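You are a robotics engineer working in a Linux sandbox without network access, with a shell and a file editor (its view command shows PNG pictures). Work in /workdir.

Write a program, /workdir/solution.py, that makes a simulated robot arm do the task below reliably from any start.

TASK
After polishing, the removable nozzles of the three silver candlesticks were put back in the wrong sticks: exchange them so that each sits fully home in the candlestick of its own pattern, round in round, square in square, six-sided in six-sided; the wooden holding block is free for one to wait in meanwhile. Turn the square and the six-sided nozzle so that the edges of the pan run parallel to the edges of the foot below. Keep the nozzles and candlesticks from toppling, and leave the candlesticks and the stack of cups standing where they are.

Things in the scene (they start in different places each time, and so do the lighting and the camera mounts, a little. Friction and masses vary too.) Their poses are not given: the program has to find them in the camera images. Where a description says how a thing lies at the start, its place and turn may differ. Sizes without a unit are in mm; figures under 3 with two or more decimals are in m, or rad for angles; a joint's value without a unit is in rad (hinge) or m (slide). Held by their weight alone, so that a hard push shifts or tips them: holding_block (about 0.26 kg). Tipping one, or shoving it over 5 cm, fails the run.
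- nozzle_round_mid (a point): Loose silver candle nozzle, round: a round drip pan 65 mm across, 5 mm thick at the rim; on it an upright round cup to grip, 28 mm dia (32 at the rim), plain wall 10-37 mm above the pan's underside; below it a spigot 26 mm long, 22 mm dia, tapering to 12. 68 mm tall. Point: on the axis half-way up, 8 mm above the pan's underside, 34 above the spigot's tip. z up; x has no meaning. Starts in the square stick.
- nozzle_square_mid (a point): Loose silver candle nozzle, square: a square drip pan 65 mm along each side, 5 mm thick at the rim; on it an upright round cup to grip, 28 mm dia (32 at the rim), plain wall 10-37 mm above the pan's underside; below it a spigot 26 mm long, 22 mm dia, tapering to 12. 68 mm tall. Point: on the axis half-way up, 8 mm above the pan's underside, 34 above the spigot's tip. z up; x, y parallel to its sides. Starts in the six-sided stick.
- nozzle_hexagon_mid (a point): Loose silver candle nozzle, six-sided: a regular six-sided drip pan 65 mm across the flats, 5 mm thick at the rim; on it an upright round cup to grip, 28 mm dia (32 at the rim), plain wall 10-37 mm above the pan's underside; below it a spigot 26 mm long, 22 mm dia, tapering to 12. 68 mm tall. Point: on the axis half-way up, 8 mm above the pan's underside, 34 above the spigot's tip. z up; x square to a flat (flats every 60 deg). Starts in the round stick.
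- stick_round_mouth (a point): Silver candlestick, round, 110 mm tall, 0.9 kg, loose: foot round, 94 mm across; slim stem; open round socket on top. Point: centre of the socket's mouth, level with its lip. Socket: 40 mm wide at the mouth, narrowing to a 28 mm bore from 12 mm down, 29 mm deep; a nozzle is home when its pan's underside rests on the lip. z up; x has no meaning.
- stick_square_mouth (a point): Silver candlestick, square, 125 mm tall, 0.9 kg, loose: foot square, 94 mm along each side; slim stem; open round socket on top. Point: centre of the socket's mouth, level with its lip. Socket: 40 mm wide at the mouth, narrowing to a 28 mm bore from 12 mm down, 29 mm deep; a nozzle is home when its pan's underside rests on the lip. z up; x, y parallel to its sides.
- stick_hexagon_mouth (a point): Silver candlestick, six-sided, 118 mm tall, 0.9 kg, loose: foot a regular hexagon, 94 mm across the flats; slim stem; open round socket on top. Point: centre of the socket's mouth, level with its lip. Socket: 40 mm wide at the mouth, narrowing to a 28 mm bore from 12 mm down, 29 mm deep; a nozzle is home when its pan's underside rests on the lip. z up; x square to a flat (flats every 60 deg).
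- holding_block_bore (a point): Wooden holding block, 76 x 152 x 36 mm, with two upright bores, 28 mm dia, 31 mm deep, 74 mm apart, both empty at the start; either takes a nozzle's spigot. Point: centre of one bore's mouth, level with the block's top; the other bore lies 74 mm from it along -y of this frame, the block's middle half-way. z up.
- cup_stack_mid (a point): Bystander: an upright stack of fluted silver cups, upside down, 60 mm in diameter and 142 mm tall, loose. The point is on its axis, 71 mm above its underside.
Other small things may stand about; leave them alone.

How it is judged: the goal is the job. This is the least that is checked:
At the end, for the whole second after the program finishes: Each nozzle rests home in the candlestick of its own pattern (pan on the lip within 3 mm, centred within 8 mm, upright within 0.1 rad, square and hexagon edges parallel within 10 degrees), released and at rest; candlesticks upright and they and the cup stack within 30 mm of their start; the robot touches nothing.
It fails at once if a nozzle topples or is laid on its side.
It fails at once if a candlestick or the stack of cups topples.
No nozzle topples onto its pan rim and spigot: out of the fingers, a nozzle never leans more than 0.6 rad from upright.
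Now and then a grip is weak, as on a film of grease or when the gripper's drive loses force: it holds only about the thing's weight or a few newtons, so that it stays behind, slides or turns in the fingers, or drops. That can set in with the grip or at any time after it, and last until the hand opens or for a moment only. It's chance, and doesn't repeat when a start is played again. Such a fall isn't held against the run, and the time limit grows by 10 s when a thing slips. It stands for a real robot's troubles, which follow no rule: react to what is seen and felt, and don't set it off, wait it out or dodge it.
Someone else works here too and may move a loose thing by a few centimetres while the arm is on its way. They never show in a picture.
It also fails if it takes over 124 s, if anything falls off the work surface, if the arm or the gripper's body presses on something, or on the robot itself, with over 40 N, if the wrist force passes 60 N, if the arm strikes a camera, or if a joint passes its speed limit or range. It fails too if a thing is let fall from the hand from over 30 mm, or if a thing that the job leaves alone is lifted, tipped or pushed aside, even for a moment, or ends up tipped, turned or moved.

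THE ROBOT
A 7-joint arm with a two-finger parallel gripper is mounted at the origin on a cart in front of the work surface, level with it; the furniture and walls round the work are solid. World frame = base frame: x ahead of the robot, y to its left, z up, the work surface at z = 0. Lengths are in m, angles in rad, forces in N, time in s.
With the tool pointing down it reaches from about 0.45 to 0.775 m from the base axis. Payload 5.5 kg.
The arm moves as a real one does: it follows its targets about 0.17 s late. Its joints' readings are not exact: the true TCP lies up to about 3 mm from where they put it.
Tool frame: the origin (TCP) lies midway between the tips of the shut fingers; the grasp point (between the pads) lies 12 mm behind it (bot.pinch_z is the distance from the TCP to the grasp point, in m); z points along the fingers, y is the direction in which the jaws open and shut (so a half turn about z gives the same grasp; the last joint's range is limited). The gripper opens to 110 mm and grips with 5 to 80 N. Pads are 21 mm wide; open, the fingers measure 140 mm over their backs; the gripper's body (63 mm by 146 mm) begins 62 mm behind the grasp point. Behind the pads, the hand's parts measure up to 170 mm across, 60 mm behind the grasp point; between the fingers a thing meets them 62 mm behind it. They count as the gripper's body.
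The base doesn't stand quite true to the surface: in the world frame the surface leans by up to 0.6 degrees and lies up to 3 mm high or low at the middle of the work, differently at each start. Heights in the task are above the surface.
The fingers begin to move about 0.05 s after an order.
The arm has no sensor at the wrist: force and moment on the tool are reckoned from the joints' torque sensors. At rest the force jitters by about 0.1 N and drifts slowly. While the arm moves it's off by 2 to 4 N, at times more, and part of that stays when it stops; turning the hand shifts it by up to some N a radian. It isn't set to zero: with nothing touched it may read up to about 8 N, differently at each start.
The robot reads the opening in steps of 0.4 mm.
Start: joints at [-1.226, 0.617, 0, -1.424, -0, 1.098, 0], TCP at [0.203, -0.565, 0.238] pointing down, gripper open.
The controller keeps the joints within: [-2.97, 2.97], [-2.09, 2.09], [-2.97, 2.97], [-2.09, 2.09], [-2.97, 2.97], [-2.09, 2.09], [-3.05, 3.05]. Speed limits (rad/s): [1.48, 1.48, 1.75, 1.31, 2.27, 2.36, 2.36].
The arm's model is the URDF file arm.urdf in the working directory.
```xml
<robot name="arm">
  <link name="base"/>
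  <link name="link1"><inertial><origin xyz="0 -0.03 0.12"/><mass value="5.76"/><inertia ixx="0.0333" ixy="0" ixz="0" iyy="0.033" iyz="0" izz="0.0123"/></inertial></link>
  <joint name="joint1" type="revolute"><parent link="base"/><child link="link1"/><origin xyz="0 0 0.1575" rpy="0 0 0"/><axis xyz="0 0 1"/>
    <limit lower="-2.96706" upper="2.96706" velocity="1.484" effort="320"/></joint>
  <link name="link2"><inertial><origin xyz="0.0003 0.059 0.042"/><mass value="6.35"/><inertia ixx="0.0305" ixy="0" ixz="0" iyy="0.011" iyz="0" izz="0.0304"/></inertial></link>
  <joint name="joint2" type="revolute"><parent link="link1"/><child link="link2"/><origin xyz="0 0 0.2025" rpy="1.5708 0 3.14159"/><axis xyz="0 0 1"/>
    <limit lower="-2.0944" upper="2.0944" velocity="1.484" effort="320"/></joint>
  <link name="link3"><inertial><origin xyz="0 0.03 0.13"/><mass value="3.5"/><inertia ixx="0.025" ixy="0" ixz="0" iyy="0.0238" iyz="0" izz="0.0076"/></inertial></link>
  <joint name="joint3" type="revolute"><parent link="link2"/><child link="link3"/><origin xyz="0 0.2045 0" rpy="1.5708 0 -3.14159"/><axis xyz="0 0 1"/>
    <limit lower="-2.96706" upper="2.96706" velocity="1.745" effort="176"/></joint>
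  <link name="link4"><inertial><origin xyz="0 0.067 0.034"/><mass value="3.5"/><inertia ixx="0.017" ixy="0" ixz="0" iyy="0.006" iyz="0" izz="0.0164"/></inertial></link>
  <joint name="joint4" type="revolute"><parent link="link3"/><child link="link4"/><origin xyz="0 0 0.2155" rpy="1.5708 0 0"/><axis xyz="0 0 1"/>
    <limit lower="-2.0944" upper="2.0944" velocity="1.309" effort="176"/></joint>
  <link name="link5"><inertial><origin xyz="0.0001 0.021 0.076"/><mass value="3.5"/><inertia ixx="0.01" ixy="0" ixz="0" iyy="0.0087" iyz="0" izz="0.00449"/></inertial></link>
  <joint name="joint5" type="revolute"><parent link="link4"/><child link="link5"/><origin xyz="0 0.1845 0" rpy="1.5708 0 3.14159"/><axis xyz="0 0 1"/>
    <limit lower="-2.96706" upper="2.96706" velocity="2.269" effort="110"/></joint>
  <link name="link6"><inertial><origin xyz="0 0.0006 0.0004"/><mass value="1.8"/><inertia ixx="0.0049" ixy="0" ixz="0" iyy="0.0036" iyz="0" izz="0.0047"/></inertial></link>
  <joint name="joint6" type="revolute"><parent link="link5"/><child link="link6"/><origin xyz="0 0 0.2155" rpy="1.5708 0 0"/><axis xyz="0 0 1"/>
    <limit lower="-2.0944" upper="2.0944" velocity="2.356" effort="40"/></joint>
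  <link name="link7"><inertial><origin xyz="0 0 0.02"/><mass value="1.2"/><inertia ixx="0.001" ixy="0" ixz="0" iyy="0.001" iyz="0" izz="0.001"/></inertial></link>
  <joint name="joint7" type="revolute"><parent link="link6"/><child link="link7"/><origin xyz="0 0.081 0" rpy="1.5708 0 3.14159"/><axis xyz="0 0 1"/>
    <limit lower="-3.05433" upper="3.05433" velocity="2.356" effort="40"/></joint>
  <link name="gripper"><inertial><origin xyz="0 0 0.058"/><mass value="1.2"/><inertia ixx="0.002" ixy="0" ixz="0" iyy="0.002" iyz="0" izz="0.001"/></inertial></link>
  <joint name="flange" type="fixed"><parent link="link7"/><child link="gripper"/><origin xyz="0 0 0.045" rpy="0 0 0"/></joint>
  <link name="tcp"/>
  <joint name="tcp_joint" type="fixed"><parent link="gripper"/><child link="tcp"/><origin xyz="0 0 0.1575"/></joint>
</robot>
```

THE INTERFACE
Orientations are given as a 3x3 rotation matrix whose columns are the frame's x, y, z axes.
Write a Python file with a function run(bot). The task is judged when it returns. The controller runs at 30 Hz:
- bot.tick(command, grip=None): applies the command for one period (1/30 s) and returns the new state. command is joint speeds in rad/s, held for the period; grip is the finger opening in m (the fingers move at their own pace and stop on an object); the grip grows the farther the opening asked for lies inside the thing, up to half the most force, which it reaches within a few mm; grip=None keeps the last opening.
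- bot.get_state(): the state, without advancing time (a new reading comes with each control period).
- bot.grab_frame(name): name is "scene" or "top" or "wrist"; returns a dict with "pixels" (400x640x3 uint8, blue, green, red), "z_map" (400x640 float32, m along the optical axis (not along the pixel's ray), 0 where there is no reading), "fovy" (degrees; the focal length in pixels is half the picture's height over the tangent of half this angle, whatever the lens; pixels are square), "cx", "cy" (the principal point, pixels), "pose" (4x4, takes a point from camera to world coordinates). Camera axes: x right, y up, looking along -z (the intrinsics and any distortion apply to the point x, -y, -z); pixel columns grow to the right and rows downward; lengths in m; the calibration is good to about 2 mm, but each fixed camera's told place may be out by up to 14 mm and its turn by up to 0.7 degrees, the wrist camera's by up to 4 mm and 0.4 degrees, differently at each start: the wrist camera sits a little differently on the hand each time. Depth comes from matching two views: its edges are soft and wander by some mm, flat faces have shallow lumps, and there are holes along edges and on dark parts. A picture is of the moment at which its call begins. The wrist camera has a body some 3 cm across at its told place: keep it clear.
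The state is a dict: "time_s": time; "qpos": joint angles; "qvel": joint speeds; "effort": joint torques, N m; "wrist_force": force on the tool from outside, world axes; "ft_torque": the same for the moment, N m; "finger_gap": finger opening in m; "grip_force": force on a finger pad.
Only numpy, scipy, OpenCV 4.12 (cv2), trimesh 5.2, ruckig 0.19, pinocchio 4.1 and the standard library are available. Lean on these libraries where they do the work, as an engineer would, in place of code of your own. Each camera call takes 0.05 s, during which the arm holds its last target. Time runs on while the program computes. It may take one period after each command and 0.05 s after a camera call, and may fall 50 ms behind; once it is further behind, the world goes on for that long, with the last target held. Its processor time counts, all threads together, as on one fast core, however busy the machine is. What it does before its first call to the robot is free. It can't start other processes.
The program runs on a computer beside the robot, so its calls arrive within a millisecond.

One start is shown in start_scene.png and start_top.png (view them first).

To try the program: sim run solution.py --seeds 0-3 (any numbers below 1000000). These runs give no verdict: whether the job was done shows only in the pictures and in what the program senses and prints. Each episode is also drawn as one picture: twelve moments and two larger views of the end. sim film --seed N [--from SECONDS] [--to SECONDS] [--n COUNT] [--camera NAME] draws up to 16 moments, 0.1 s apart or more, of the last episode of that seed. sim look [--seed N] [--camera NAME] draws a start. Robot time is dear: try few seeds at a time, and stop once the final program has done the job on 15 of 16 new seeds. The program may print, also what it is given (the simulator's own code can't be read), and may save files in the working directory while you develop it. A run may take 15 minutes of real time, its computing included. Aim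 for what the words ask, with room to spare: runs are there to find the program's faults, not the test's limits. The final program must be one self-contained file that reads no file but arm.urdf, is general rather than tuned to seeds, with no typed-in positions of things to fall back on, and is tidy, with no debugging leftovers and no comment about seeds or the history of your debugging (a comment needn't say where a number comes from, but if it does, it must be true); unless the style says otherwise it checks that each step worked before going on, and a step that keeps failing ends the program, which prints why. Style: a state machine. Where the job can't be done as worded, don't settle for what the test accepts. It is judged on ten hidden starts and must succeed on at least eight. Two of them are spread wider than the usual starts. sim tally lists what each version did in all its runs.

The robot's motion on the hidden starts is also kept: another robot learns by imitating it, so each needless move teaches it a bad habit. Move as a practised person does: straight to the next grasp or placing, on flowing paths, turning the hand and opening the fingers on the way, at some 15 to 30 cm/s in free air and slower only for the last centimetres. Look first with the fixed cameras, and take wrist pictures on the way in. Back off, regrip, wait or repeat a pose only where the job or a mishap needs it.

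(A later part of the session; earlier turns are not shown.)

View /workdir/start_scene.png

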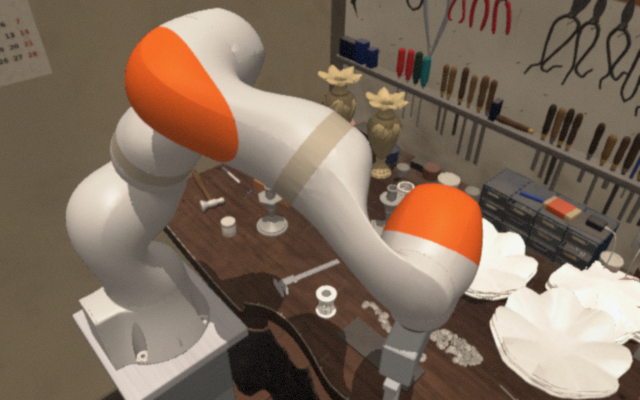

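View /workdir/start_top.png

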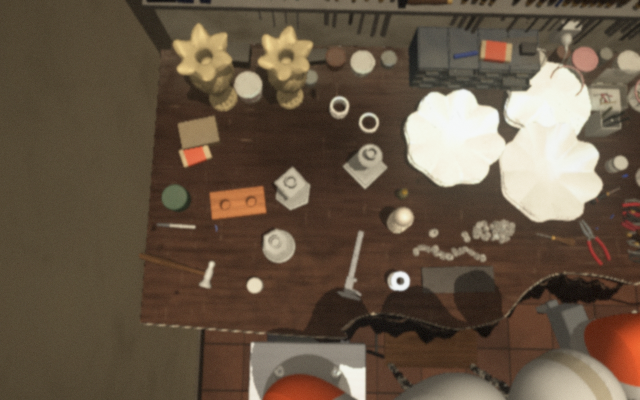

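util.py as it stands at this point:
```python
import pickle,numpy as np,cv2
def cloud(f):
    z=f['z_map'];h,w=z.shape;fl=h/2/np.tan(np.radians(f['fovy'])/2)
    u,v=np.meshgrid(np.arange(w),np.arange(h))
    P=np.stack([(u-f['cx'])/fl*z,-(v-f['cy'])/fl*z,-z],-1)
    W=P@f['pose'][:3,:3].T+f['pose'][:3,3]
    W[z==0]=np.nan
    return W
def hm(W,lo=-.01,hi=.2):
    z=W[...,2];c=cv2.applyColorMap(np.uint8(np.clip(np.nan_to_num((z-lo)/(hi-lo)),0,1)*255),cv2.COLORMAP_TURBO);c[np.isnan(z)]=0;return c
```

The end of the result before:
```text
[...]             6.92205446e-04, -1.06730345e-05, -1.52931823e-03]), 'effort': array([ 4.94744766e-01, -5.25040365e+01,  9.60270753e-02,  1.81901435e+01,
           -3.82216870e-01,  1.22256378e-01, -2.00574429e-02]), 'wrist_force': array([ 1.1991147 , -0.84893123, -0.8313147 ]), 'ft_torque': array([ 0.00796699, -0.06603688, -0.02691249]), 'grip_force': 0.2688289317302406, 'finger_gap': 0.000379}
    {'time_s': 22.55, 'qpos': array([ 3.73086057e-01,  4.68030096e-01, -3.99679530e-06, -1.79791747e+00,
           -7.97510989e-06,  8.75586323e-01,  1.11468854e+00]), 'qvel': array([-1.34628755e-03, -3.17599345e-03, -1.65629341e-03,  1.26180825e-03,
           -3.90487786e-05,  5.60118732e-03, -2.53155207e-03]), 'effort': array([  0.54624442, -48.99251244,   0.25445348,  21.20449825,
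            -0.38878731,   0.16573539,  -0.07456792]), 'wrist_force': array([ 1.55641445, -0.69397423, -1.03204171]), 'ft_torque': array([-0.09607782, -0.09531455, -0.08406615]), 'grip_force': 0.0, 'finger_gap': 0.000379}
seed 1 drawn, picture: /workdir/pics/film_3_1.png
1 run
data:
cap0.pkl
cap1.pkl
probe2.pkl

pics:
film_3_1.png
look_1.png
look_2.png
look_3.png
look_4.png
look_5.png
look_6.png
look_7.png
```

```bash
cd /workdir; python -c "
from util import *
fr,log=pickle.load(open('data/probe2.pkl','rb'))
print([(i,f['tag']) for i,f in enumerate(fr)])
def sheet(ix,name): cv2.imwrite(name,np.vstack([np.hstack([fr[i]['pixels'],hm(cloud(fr[i]),-.01,.3)]) for i in ix]))
sheet([3,4,5,6],'m.png');sheet([11,12,13,len(fr)-3],'m2.png')
"
```

View /workdir/m.png

View /workdir/m2.png

View /workdir/pics/film_3_1.png

```text
[(0, 'top'), (1, 'start'), (2, 'moving'), (3, 'moving'), (4, 'moving'), (5, 'hover'), (6, 'low'), (7, 'moving'), (8, 'moving'), (9, 'moving'), (10, 'hover'), (11, 'low'), (12, 'around'), (13, 'grip'), (14, 'lift'), (15, 'aside'), (16, 'over'), (17, 'moving'), (18, 'moving'), (19, 'moving'), (20, 'hover'), (21, 'low'), (22, 'around'), (23, 'grip'), (24, 'lift'), (25, 'aside'), (26, 'over'), (27, 'moving'), (28, 'moving'), (29, 'block'), (30, 'top'), (31, 'scene')]
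```

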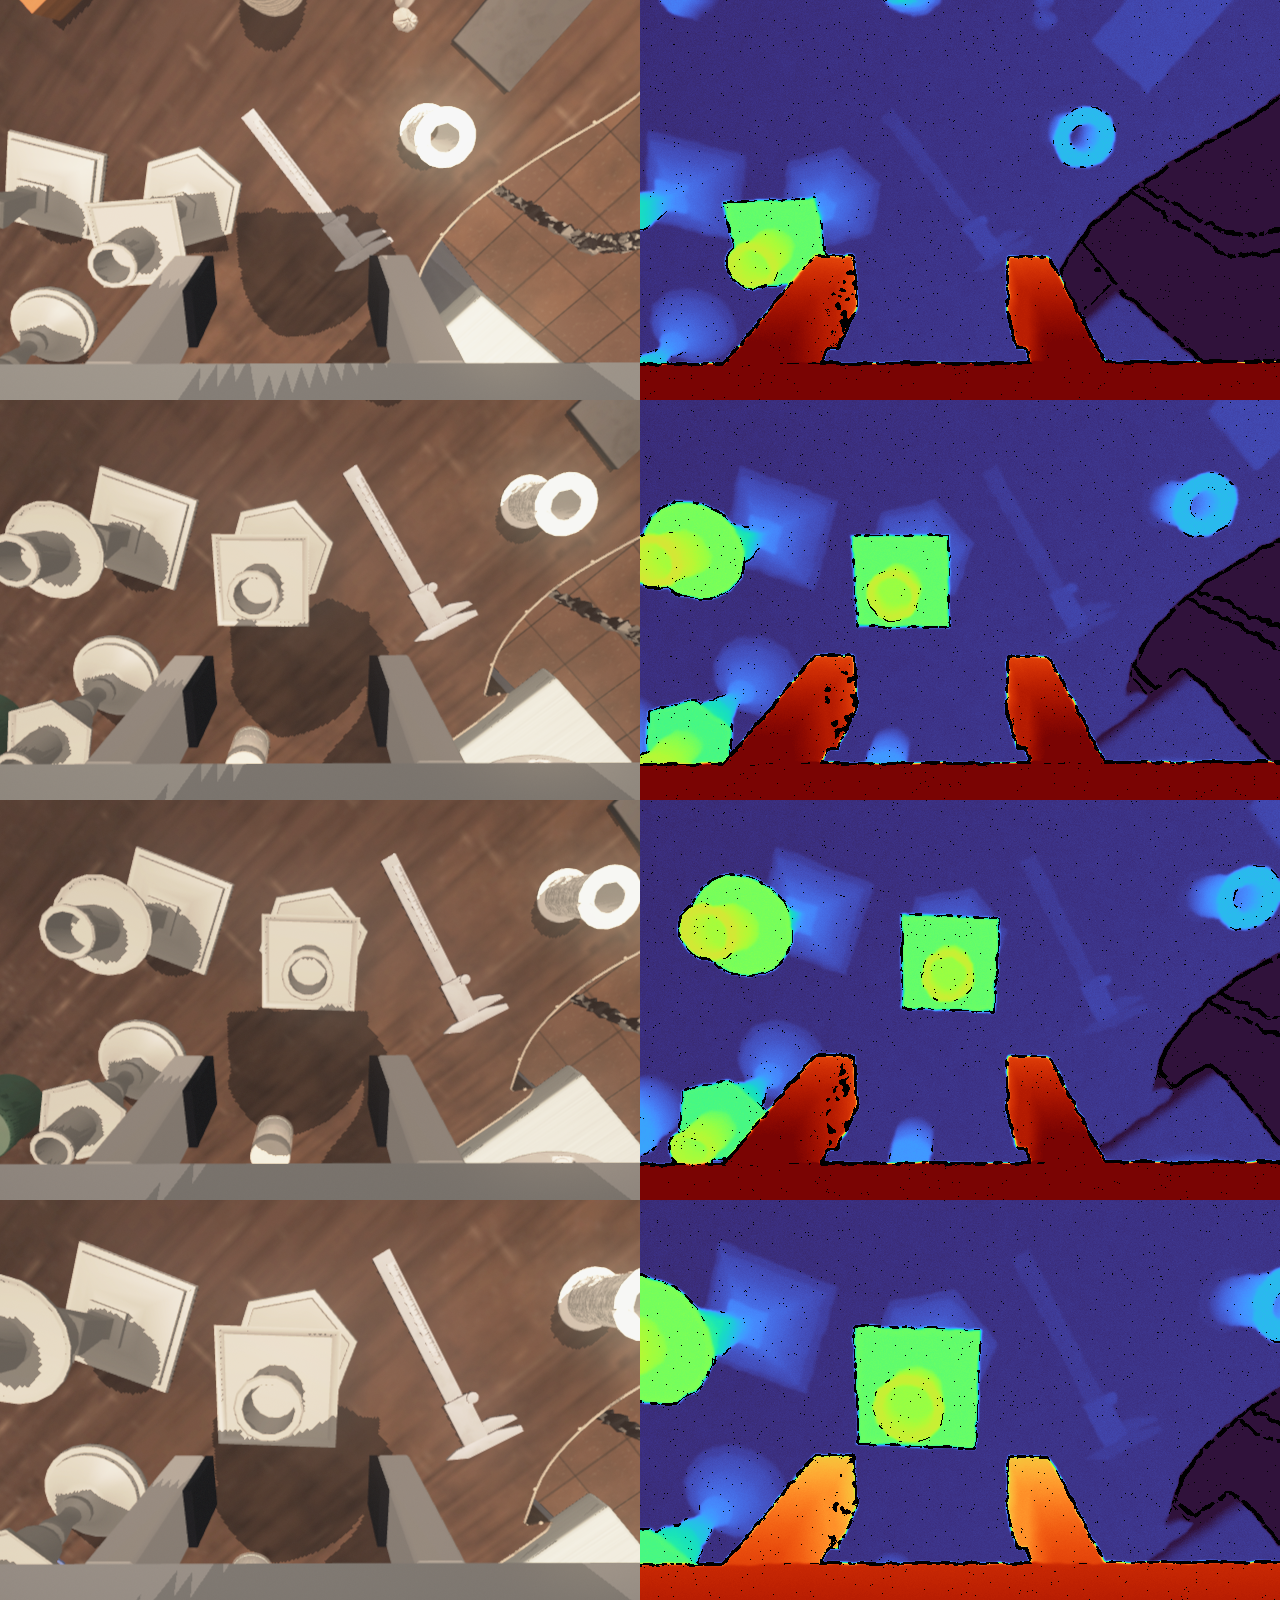

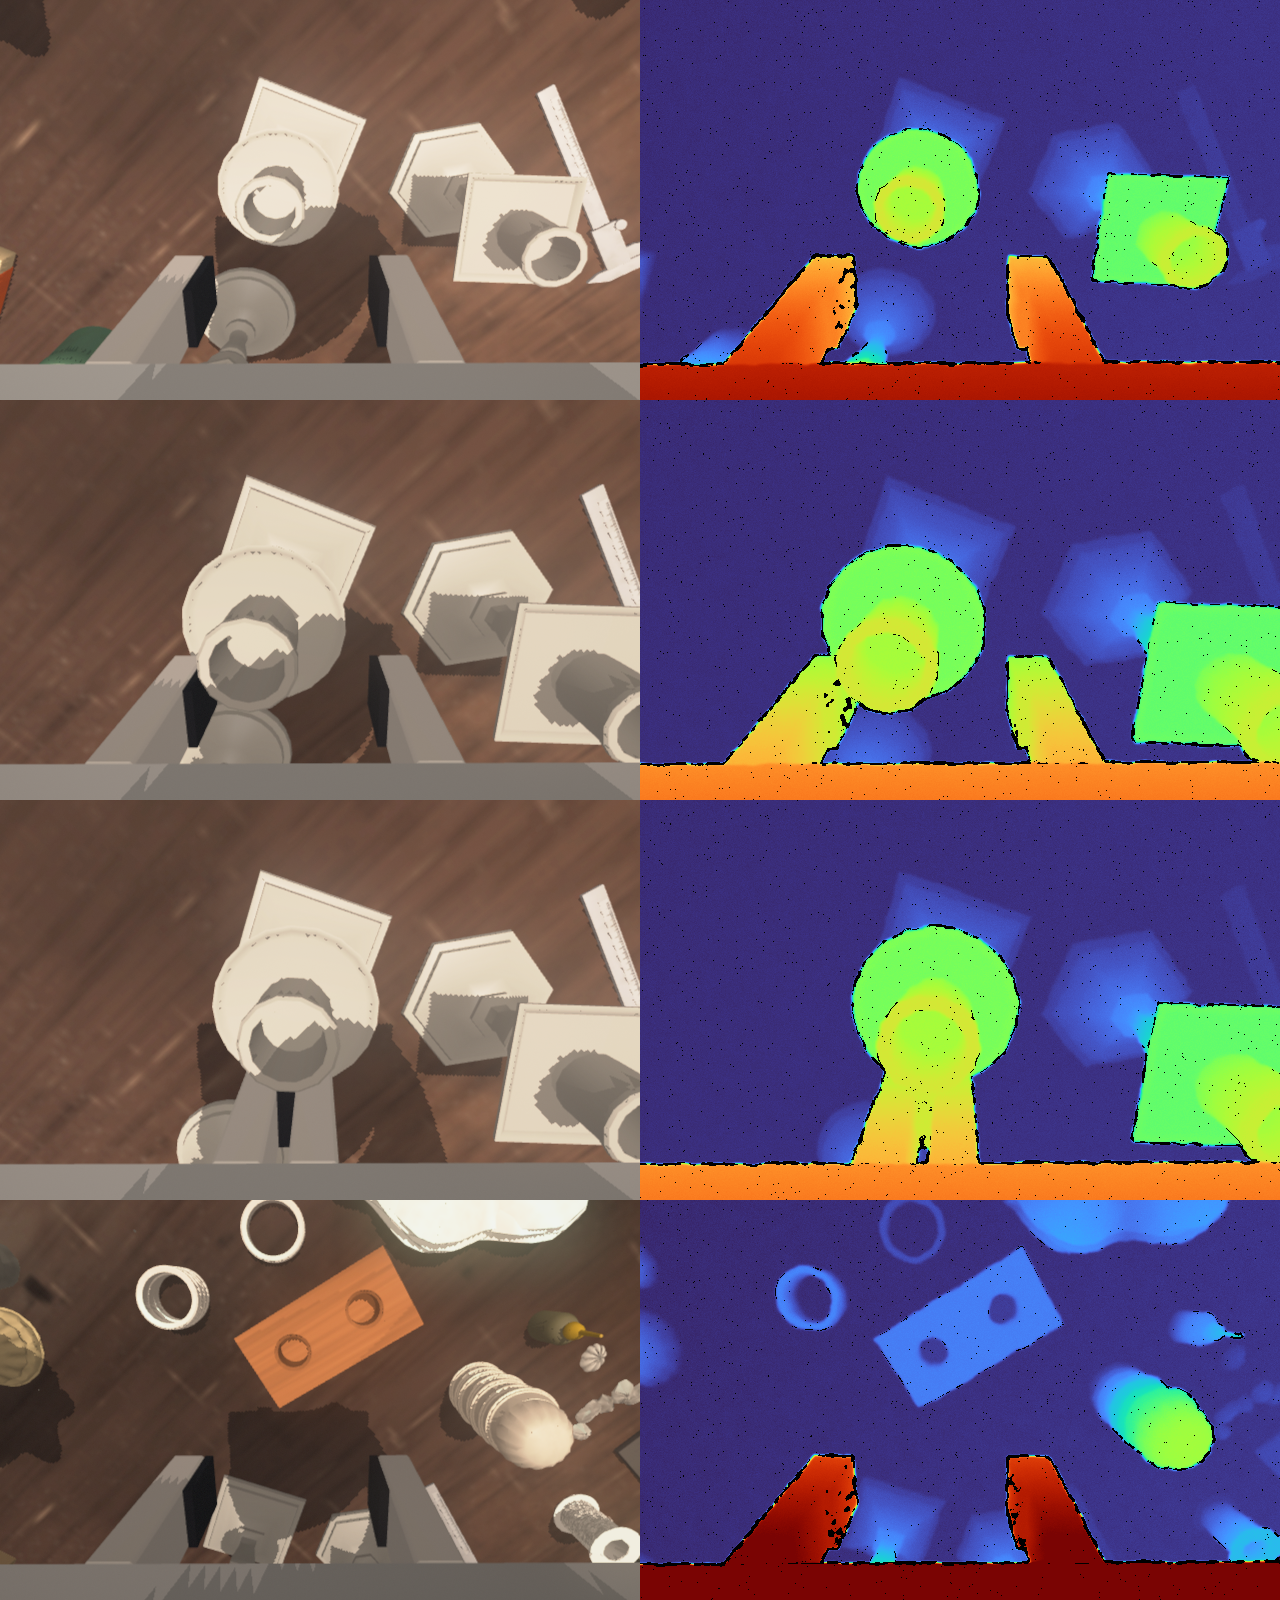

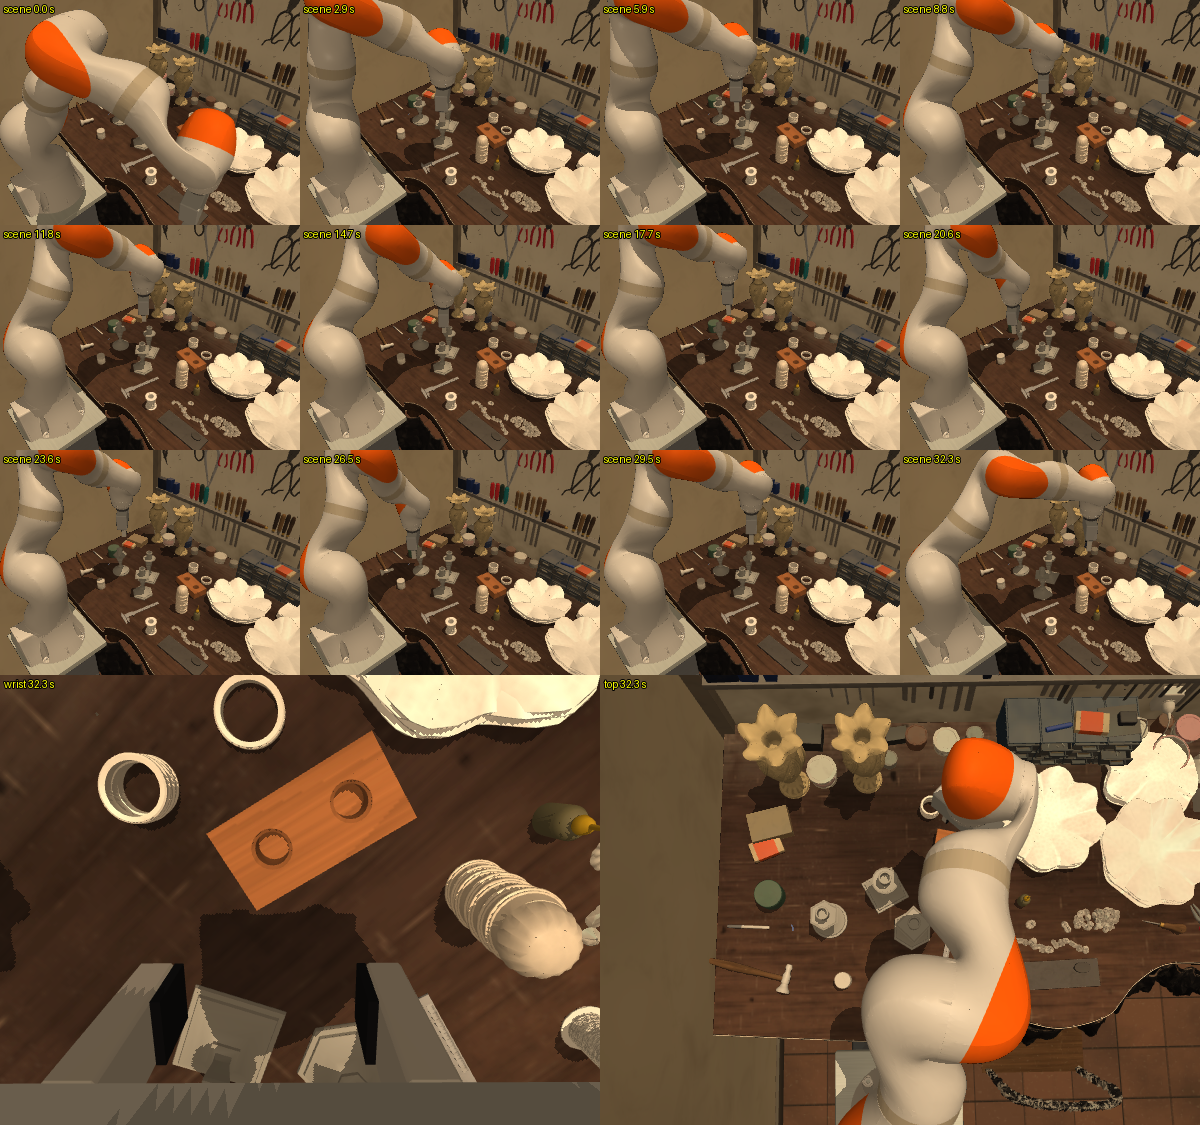

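```bash
cd /workdir; cat > a1.py <<'E'
from util import *
import matplotlib; matplotlib.use('Agg'); import matplotlib.pyplot as plt
fr,log=pickle.load(open('data/probe2.pkl','rb'))
np.set_printoptions(precision=4,suppress=True)
fig,ax=plt.subplots(3,3,figsize=(16,14));ax=ax.ravel()
for i in (3,4,5,6,8,9,10,11,12):
    W=cloud(fr[i]);P=W[(np.linalg.norm(W[...,:2]-[.44,-.03],axis=-1)<.06)&(W[...,2]>.113)&(W[...,2]<.128)]
    r=cv2.minAreaRect(np.float32(P[:,:2]*1000));print(i,r,np.median(P[:,2]),(np.linalg.inv(fr[i]['T'])@fr[i]['pose'])[:3,3])
W=cloud(fr[8]).reshape(-1,3)
for k,(c) in enumerate([(.44,-.03),(.55,.055)]):
    r=np.linalg.norm(W[:,:2]-c,axis=1);P=W[(r<.07)&(W[:,2]<.18)]
    ax[k].scatter(P[:,0],P[:,1],c=P[:,2],s=2,vmin=-.003,vmax=.02,cmap='turbo');ax[k].axis('equal')
W=cloud(fr[10]).reshape(-1,3)
P=W[(np.linalg.norm(W[:,:2]-[.44,-.03],axis=1)<.06)&(W[:,2]>.113)&(W[:,2]<.128)];c=np.array(cv2.minAreaRect(np.float32(P[:,:2]*1000))[0])/1000
r=np.linalg.norm(W[:,:2]-c,axis=1);k=(r<.08)&(W[:,2]<.2);ax[2].scatter(r[k],W[k,2],s=1);ax[2].grid()
for j,i in enumerate((1,5)):
    T=np.linalg.inv(fr[i]['T']);W=cloud(fr[i]).reshape(-1,3)@T[:3,:3].T+T[:3,3];P=W[W[:,2]<.02]
    ax[3+2*j].scatter(P[:,1],P[:,2],c=P[:,0],s=1,vmin=-.04,vmax=.015,cmap='turbo');ax[3+2*j].grid();ax[4+2*j].scatter(P[:,0],P[:,2],c=P[:,1],s=1);ax[4+2*j].grid()
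t=np.array([s['time_s'] for q,s in log]);Q=np.array([q for q,s in log]);A=np.array([s['qpos'] for q,s in log]);V=np.array([s['qvel'] for q,s in log])
ax[7].plot(t[:130],V[:130,0],'.-');ax[7].plot(t[1:130],np.diff(Q[:130,0])*30,'.-')
ax[8].plot(t,[s['wrist_force'] for q,s in log])
plt.tight_layout();plt.savefig('m.png',dpi=90)
g=np.array([s['finger_gap'] for q,s in log]);print(g[:20],g[270:330])
E
python a1.py
```

```text
Traceback (most recent call last):
  File "/workdir/a1.py", line 2, in <module>
    import matplotlib; matplotlib.use('Agg'); import matplotlib.pyplot as plt
    ^^^^^^^^^^^^^^^^^
ModuleNotFoundError: No module named 'matplotlib'
```

```bash
cd /workdir; cat >> util.py <<'E'
def scat(x,y,c=None,lo=None,hi=None,size=500,eq=True,grid=.01):
    im=np.full((size,size,3),255,'u1');x0,x1,y0,y1=x.min(),x.max(),y.min(),y.max()
    sx,sy=(size-40)/(x1-x0),(size-40)/(y1-y0)
    if eq: sx=sy=min(sx,sy)
    if grid:
      for g in np.arange(np.ceil(x0/grid),x1/grid): u=int(30+(g*grid-x0)*sx);im[:,u]=220;cv2.putText(im,f'{g*grid*1000:.0f}',(u-8,size-5),0,.3,(0,0,0))
      for g in np.arange(np.ceil(y0/grid),y1/grid): v=int(size-30-(g*grid-y0)*sy);im[v]=220;cv2.putText(im,f'{g*grid*1000:.0f}',(0,v),0,.3,(0,0,0))
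    col=(0,0,0) if c is None else cv2.applyColorMap(np.uint8(np.clip((c-lo)/(hi-lo),0,1)*255)[:,None],cv2.COLORMAP_TURBO)[:,0]
    im[(size-30-(y-y0)*sy).astype(int),(30+(x-x0)*sx).astype(int)]=col
    return im
def sheet(ims,name='m.png',n=3):
    ims=list(ims)
    while len(ims)%n: ims.append(ims[0]*0)
    cv2.imwrite(name,np.vstack([np.hstack(ims[i:i+n]) for i in range(0,len(ims),n)]))
E
cat > a1.py <<'E'
from util import *
fr,log=pickle.load(open('data/probe2.pkl','rb'))
np.set_printoptions(precision=4,suppress=True,linewidth=150)
I=[]
for i in (3,4,5,6,8,9,10,11,12):
    W=cloud(fr[i]);P=W[(np.linalg.norm(W[...,:2]-[.44,-.03],axis=-1)<.06)&(W[...,2]>.113)&(W[...,2]<.128)]
    r=cv2.minAreaRect(np.float32(P[:,:2]*1000));print(i,r,np.median(P,0),(np.linalg.inv(fr[i]['T'])@fr[i]['pose'])[:3,3])
W=cloud(fr[8]).reshape(-1,3)
for k,(c) in enumerate([(.44,-.03),(.55,.055)]):
    r=np.linalg.norm(W[:,:2]-c,axis=1);P=W[(r<.07)&(W[:,2]<.18)]
    I.append(scat(P[:,0],P[:,1],P[:,2],-.003,.02))
W=cloud(fr[10]).reshape(-1,3)
P=W[(np.linalg.norm(W[:,:2]-[.44,-.03],axis=1)<.06)&(W[:,2]>.113)&(W[:,2]<.128)];c=np.array(cv2.minAreaRect(np.float32(P[:,:2]*1000))[0])/1000
r=np.linalg.norm(W[:,:2]-c,axis=1);k=(r<.08)&(W[:,2]<.2);I.append(scat(r[k],W[k,2]))
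for j,i in enumerate((1,5)):
    T=np.linalg.inv(fr[i]['T']);W=cloud(fr[i]).reshape(-1,3)@T[:3,:3].T+T[:3,3];P=W[W[:,2]<.02]
    I.append(scat(P[:,1],P[:,2],P[:,0],-.04,.015));I.append(scat(P[:,0],P[:,2],abs(P[:,1]),.025,.07));P=P[P[:,2]>-.03];I.append(scat(P[:,1],P[:,0],P[:,2],-.03,.003))
sheet(I)
t=np.array([s['time_s'] for q,s in log]);Q=np.array([q for q,s in log]);A=np.array([s['qpos'] for q,s in log]);V=np.array([s['qvel'] for q,s in log])
print(np.c_[t[1:],np.diff(Q[:,0])*30,V[1:,0],(Q-A)[1:,0],np.array([s['wrist_force'] for q,s in log])[1:]][50:125])
g=np.array([s['finger_gap'] for q,s in log]);print(g[:20],g[270:330])
E
python a1.py
```

View /workdir/m.png

```text
3 ((448.17633056640625, -27.174678802490234), (71.17838287353516, 92.59608459472656), 44.847023010253906) [ 0.4612 -0.0514  0.1238] [-0.0707 -0.0067 -0.1376]
4 ((455.6751708984375, -36.977787017822266), (66.4769287109375, 67.84020233154297), 45.74383544921875) [ 0.4592 -0.0472  0.124 ] [-0.0707 -0.0067 -0.1376]
5 ((455.20684814453125, -38.627193450927734), (67.31861877441406, 67.04005432128906), 45.20110321044922) [ 0.4614 -0.0453  0.1241] [-0.0707 -0.0067 -0.1376]
6 ((443.7943115234375, -39.89514923095703), (89.0986328125, 82.7824478149414), 44.16325378417969) [ 0.462  -0.0476  0.1239] [-0.0707 -0.0067 -0.1376]
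8 ((442.1434631347656, -30.253700256347656), (68.7866439819336, 99.2754898071289), 46.5169792175293) [ 0.4646 -0.0417  0.1241] [-0.0707 -0.0067 -0.1376]
9 ((452.88214111328125, -41.32351303100586), (69.85716247558594, 68.73797607421875), 46.02190017700195) [ 0.4658 -0.0395  0.1241] [-0.0707 -0.0067 -0.1376]
10 ((453.25189208984375, -41.912757873535156), (72.8676986694336, 67.90091705322266), 44.72746276855469) [ 0.4665 -0.0384  0.1242] [-0.0707 -0.0067 -0.1376]
11 ((451.15234375, -43.01092529296875), (77.95011138916016, 69.76358795166016), 45.12588882446289) [ 0.4665 -0.0399  0.124 ] [-0.0707 -0.0067 -0.1376]
12 ((453.0376892089844, -31.34512710571289), (59.044189453125, 85.11924743652344), 46.38303756713867) [ 0.4688 -0.0348  0.1238] [-0.0707 -0.0067 -0.1376]
[[ 1.8333  0.6121  0.543   0.0929 -1.7947 -3.3624 -0.9323]
 [ 1.8667  0.6249  0.5612  0.0953 -0.3188 -2.8454 -0.6879]
 [ 1.9     0.6366  0.5754  0.0976  1.2316 -3.8731 -0.6645]
 [ 1.9333  0.6473  0.5914  0.0997  1.2617 -2.538  -0.3915]
 [ 1.9667  0.6567  0.6034  0.1017  0.6297 -0.8036  0.131 ]
 [ 2.      0.6647  0.6148  0.1035  0.7205 -2.2079  1.0236]
 [ 2.0333  0.6714  0.6266  0.1052  1.2428 -1.4153 -0.6438]
 [ 2.0667  0.6766  0.6378  0.1066  0.0373 -3.8416 -2.3512]
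 [ 2.1     0.6802  0.6469  0.1078  0.3934 -2.3746 -2.2368]
 [ 2.1833  0.6822  0.5398  0.078   0.9838  1.056  -2.2154]
 [ 2.2167  0.6826  0.4784  0.084   1.2951 -1.9311 -1.0475]
 [ 2.25    0.6813  0.492   0.0907  1.1642 -1.5339 -0.7222]
 [ 2.2833  0.6783  0.5295  0.0962 -0.8359 -2.5028 -0.9747]
 [ 2.3167  0.6736  0.5674  0.1004 -1.2955 -2.5567 -1.1239]
 [ 2.35    0.6673  0.5998  0.1031  1.1038 -2.077  -1.8737]
 [ 2.3833  0.6594  0.6193  0.1047  0.1641 -0.677  -1.6494]
 [ 2.4167  0.65    0.6343  0.1054  0.2063 -1.353  -0.2586]
 [ 2.45    0.639   0.6433  0.1053  0.7523 -1.2531 -1.3447]
 [ 2.4833  0.6267  0.6455  0.1047  0.0067 -1.8041 -1.0029]
 [ 2.5167  0.6131  0.6435  0.1036 -0.178  -1.5429 -1.0665]
 [ 2.55    0.5983  0.64    0.1022  0.752  -1.4236 -0.8363]
 [ 2.5833  0.5824  0.6313  0.1004  1.1047 -1.3267 -1.3291]
 [ 2.6167  0.5655  0.6209  0.0983  1.6511 -1.1066 -1.7795]
 [ 2.65    0.5478  0.6096  0.096   0.8426 -1.5315 -0.4715]
 [ 2.6833  0.5292  0.5981  0.0935  0.4484 -1.9103 -1.4483]
 [ 2.7167  0.51    0.5813  0.0909  0.641  -0.3069 -1.8251]
 [ 2.8     0.4903  0.4504  0.062   1.8294  2.7209 -1.7475]
 [ 2.8333  0.4701  0.3881  0.0639  0.5457  0.216  -1.2433]
 [ 2.8667  0.4496  0.3823  0.066   0.3572 -2.0156 -0.4105]
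 [ 2.9     0.4288  0.3958  0.0673 -0.9637 -1.7387 -1.0408]
 [ 2.9333  0.4078  0.4068  0.0675 -0.786  -2.0817 -0.922 ]
 [ 2.9667  0.3868  0.4114  0.0667 -0.5224 -1.7908 -0.2095]
 [ 3.      0.3658  0.4104  0.0651  0.174  -2.1509 -1.1112]
 [ 3.0333  0.3448  0.4033  0.063   1.8116 -0.9854 -0.2024]
 [ 3.0667  0.324   0.3941  0.0605  0.775  -0.5112  0.4207]
 [ 3.1     0.3034  0.3778  0.0577 -0.1046 -0.681  -0.9166]
 [ 3.1333  0.283   0.3618  0.0547  1.2832 -0.2248 -0.7658]
 [ 3.1667  0.2629  0.3452  0.0516  1.352  -0.8327 -1.2249]
 [ 3.2     0.2432  0.3283  0.0485  1.3789 -1.2078 -0.2723]
 [ 3.2333  0.2239  0.3082  0.0453  1.6704 -1.0773 -0.9341]
 [ 3.2667  0.2051  0.2896  0.0422  0.9406 -1.2587 -0.8212]
 [ 3.3     0.1868  0.2703  0.0391  0.5616 -1.6237 -0.6703]
 [ 3.3833  0.169   0.1936  0.0248  0.269   0.3785 -0.2094]
 [ 3.4167  0.1518  0.1588  0.024   0.4493 -0.1707 -0.2231]
 [ 3.45    0.1352  0.1506  0.0234  0.3197 -0.7925 -0.0884]
 [ 3.4833  0.1193  0.1449  0.0224  1.0656 -0.6215 -0.2756]
 [ 3.5167  0.1041  0.1403  0.0211  1.5948  0.2376 -1.0812]
 [ 3.55    0.0898  0.1331  0.0195  2.5531  0.4955 -1.7351]
 [ 3.5833  0.0762  0.1255  0.0177  2.0892  0.6134 -1.4777]
 [ 3.6167  0.0635  0.1149  0.0158  2.4275 -0.2098 -1.789 ]
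 [ 3.65    0.0518  0.1031  0.0139  1.7209 -0.4541 -1.6172]
 [ 3.6833  0.0411  0.0928  0.012   1.661  -0.1096 -2.1145]
 [ 3.7167  0.0315  0.0788  0.0102  1.5468 -0.1289 -2.4142]
 [ 3.75    0.023   0.0666  0.0084  1.7803  0.2227 -2.7967]
 [ 3.7833  0.0157  0.0583  0.0068  1.2858  0.7188 -3.0148]
 [ 3.8167  0.0097  0.0465  0.0054  1.1533  1.091  -3.2307]
 [ 3.85    0.0051  0.0402  0.0041  1.0754  0.7578 -2.9928]
 [ 3.8833  0.0019  0.0295  0.0031  0.8818  0.5378 -2.4604]
 [ 3.9167  0.0003  0.0234  0.0022  0.882   0.5241 -2.2249]
 [ 3.95    0.      0.0144  0.0015  1.0608  0.472  -1.9663]
 [ 3.9833  0.      0.0114  0.0011  0.7591  0.3763 -1.9654]
 [ 4.0167 -0.      0.0065  0.0007  0.6362  0.3676 -2.064 ]
 [ 4.05    0.      0.0047  0.0005  0.5289  0.4126 -2.1974]
 [ 4.0833  0.      0.005   0.0003  0.5834  0.5457 -2.3363]
 [ 4.1167  0.      0.0042  0.0002  0.6619  0.4757 -2.3267]
 [ 4.15    0.      0.0023  0.0002  0.6333  0.4774 -2.3763]
 [ 4.1833  0.     -0.0004  0.0001  0.6409  0.4079 -2.3317]
 [ 4.2167  0.      0.0002  0.0001  0.5375  0.34   -2.3823]
 [ 4.25    0.      0.0023  0.0001  0.5633  0.362  -2.4487]
 [ 4.3333 -0.0014  0.0012 -0.      0.5467  0.4623 -2.4269]
 [ 4.3667 -0.0088  0.0005 -0.0003  0.4931  0.4206 -2.3705]
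 [ 4.4    -0.0211 -0.0009 -0.001   0.5796  0.4047 -2.1826]
 [ 4.4333 -0.0361 -0.0023 -0.0021  0.5504  0.3423 -1.932 ]
 [ 4.4667 -0.0518 -0.0062 -0.0036  0.5984  0.3758 -1.3071]
 [ 4.5    -0.0664 -0.0164 -0.0054  1.363   0.1087 -0.4106]]
[0.1107 0.1088 0.1016 0.0906 0.0781 0.069  0.0644 0.0622 0.061  0.0606 0.0603 0.0603 0.0599 0.0599 0.0599 0.0599 0.0599 0.0599 0.0599 0.0599] [0.0599 0.0584 0.0508 0.0402 0.0277 0.0152 0.0076 0.0038 0.0019 0.0008 0.0004 0.0004 0.0004 0.0004 0.0004 0.0004 0.0004 0.0004 0.0004 0.0004 0.0004
 0.0004 0.0004 0.0004 0.0004 0.0004 0.0004 0.0004 0.0004 0.0004 0.0004 0.0004 0.0004 0.0004 0.0004 0.0004 0.0004 0.0004 0.0004 0.0004 0.0004 0.0004
 0.0004 0.0004 0.0004 0.0004 0.0004 0.0004 0.0004 0.0004 0.0004 0.0004 0.0004 0.0004 0.0004 0.0004 0.0004 0.0004 0.0004 0.0004]
```

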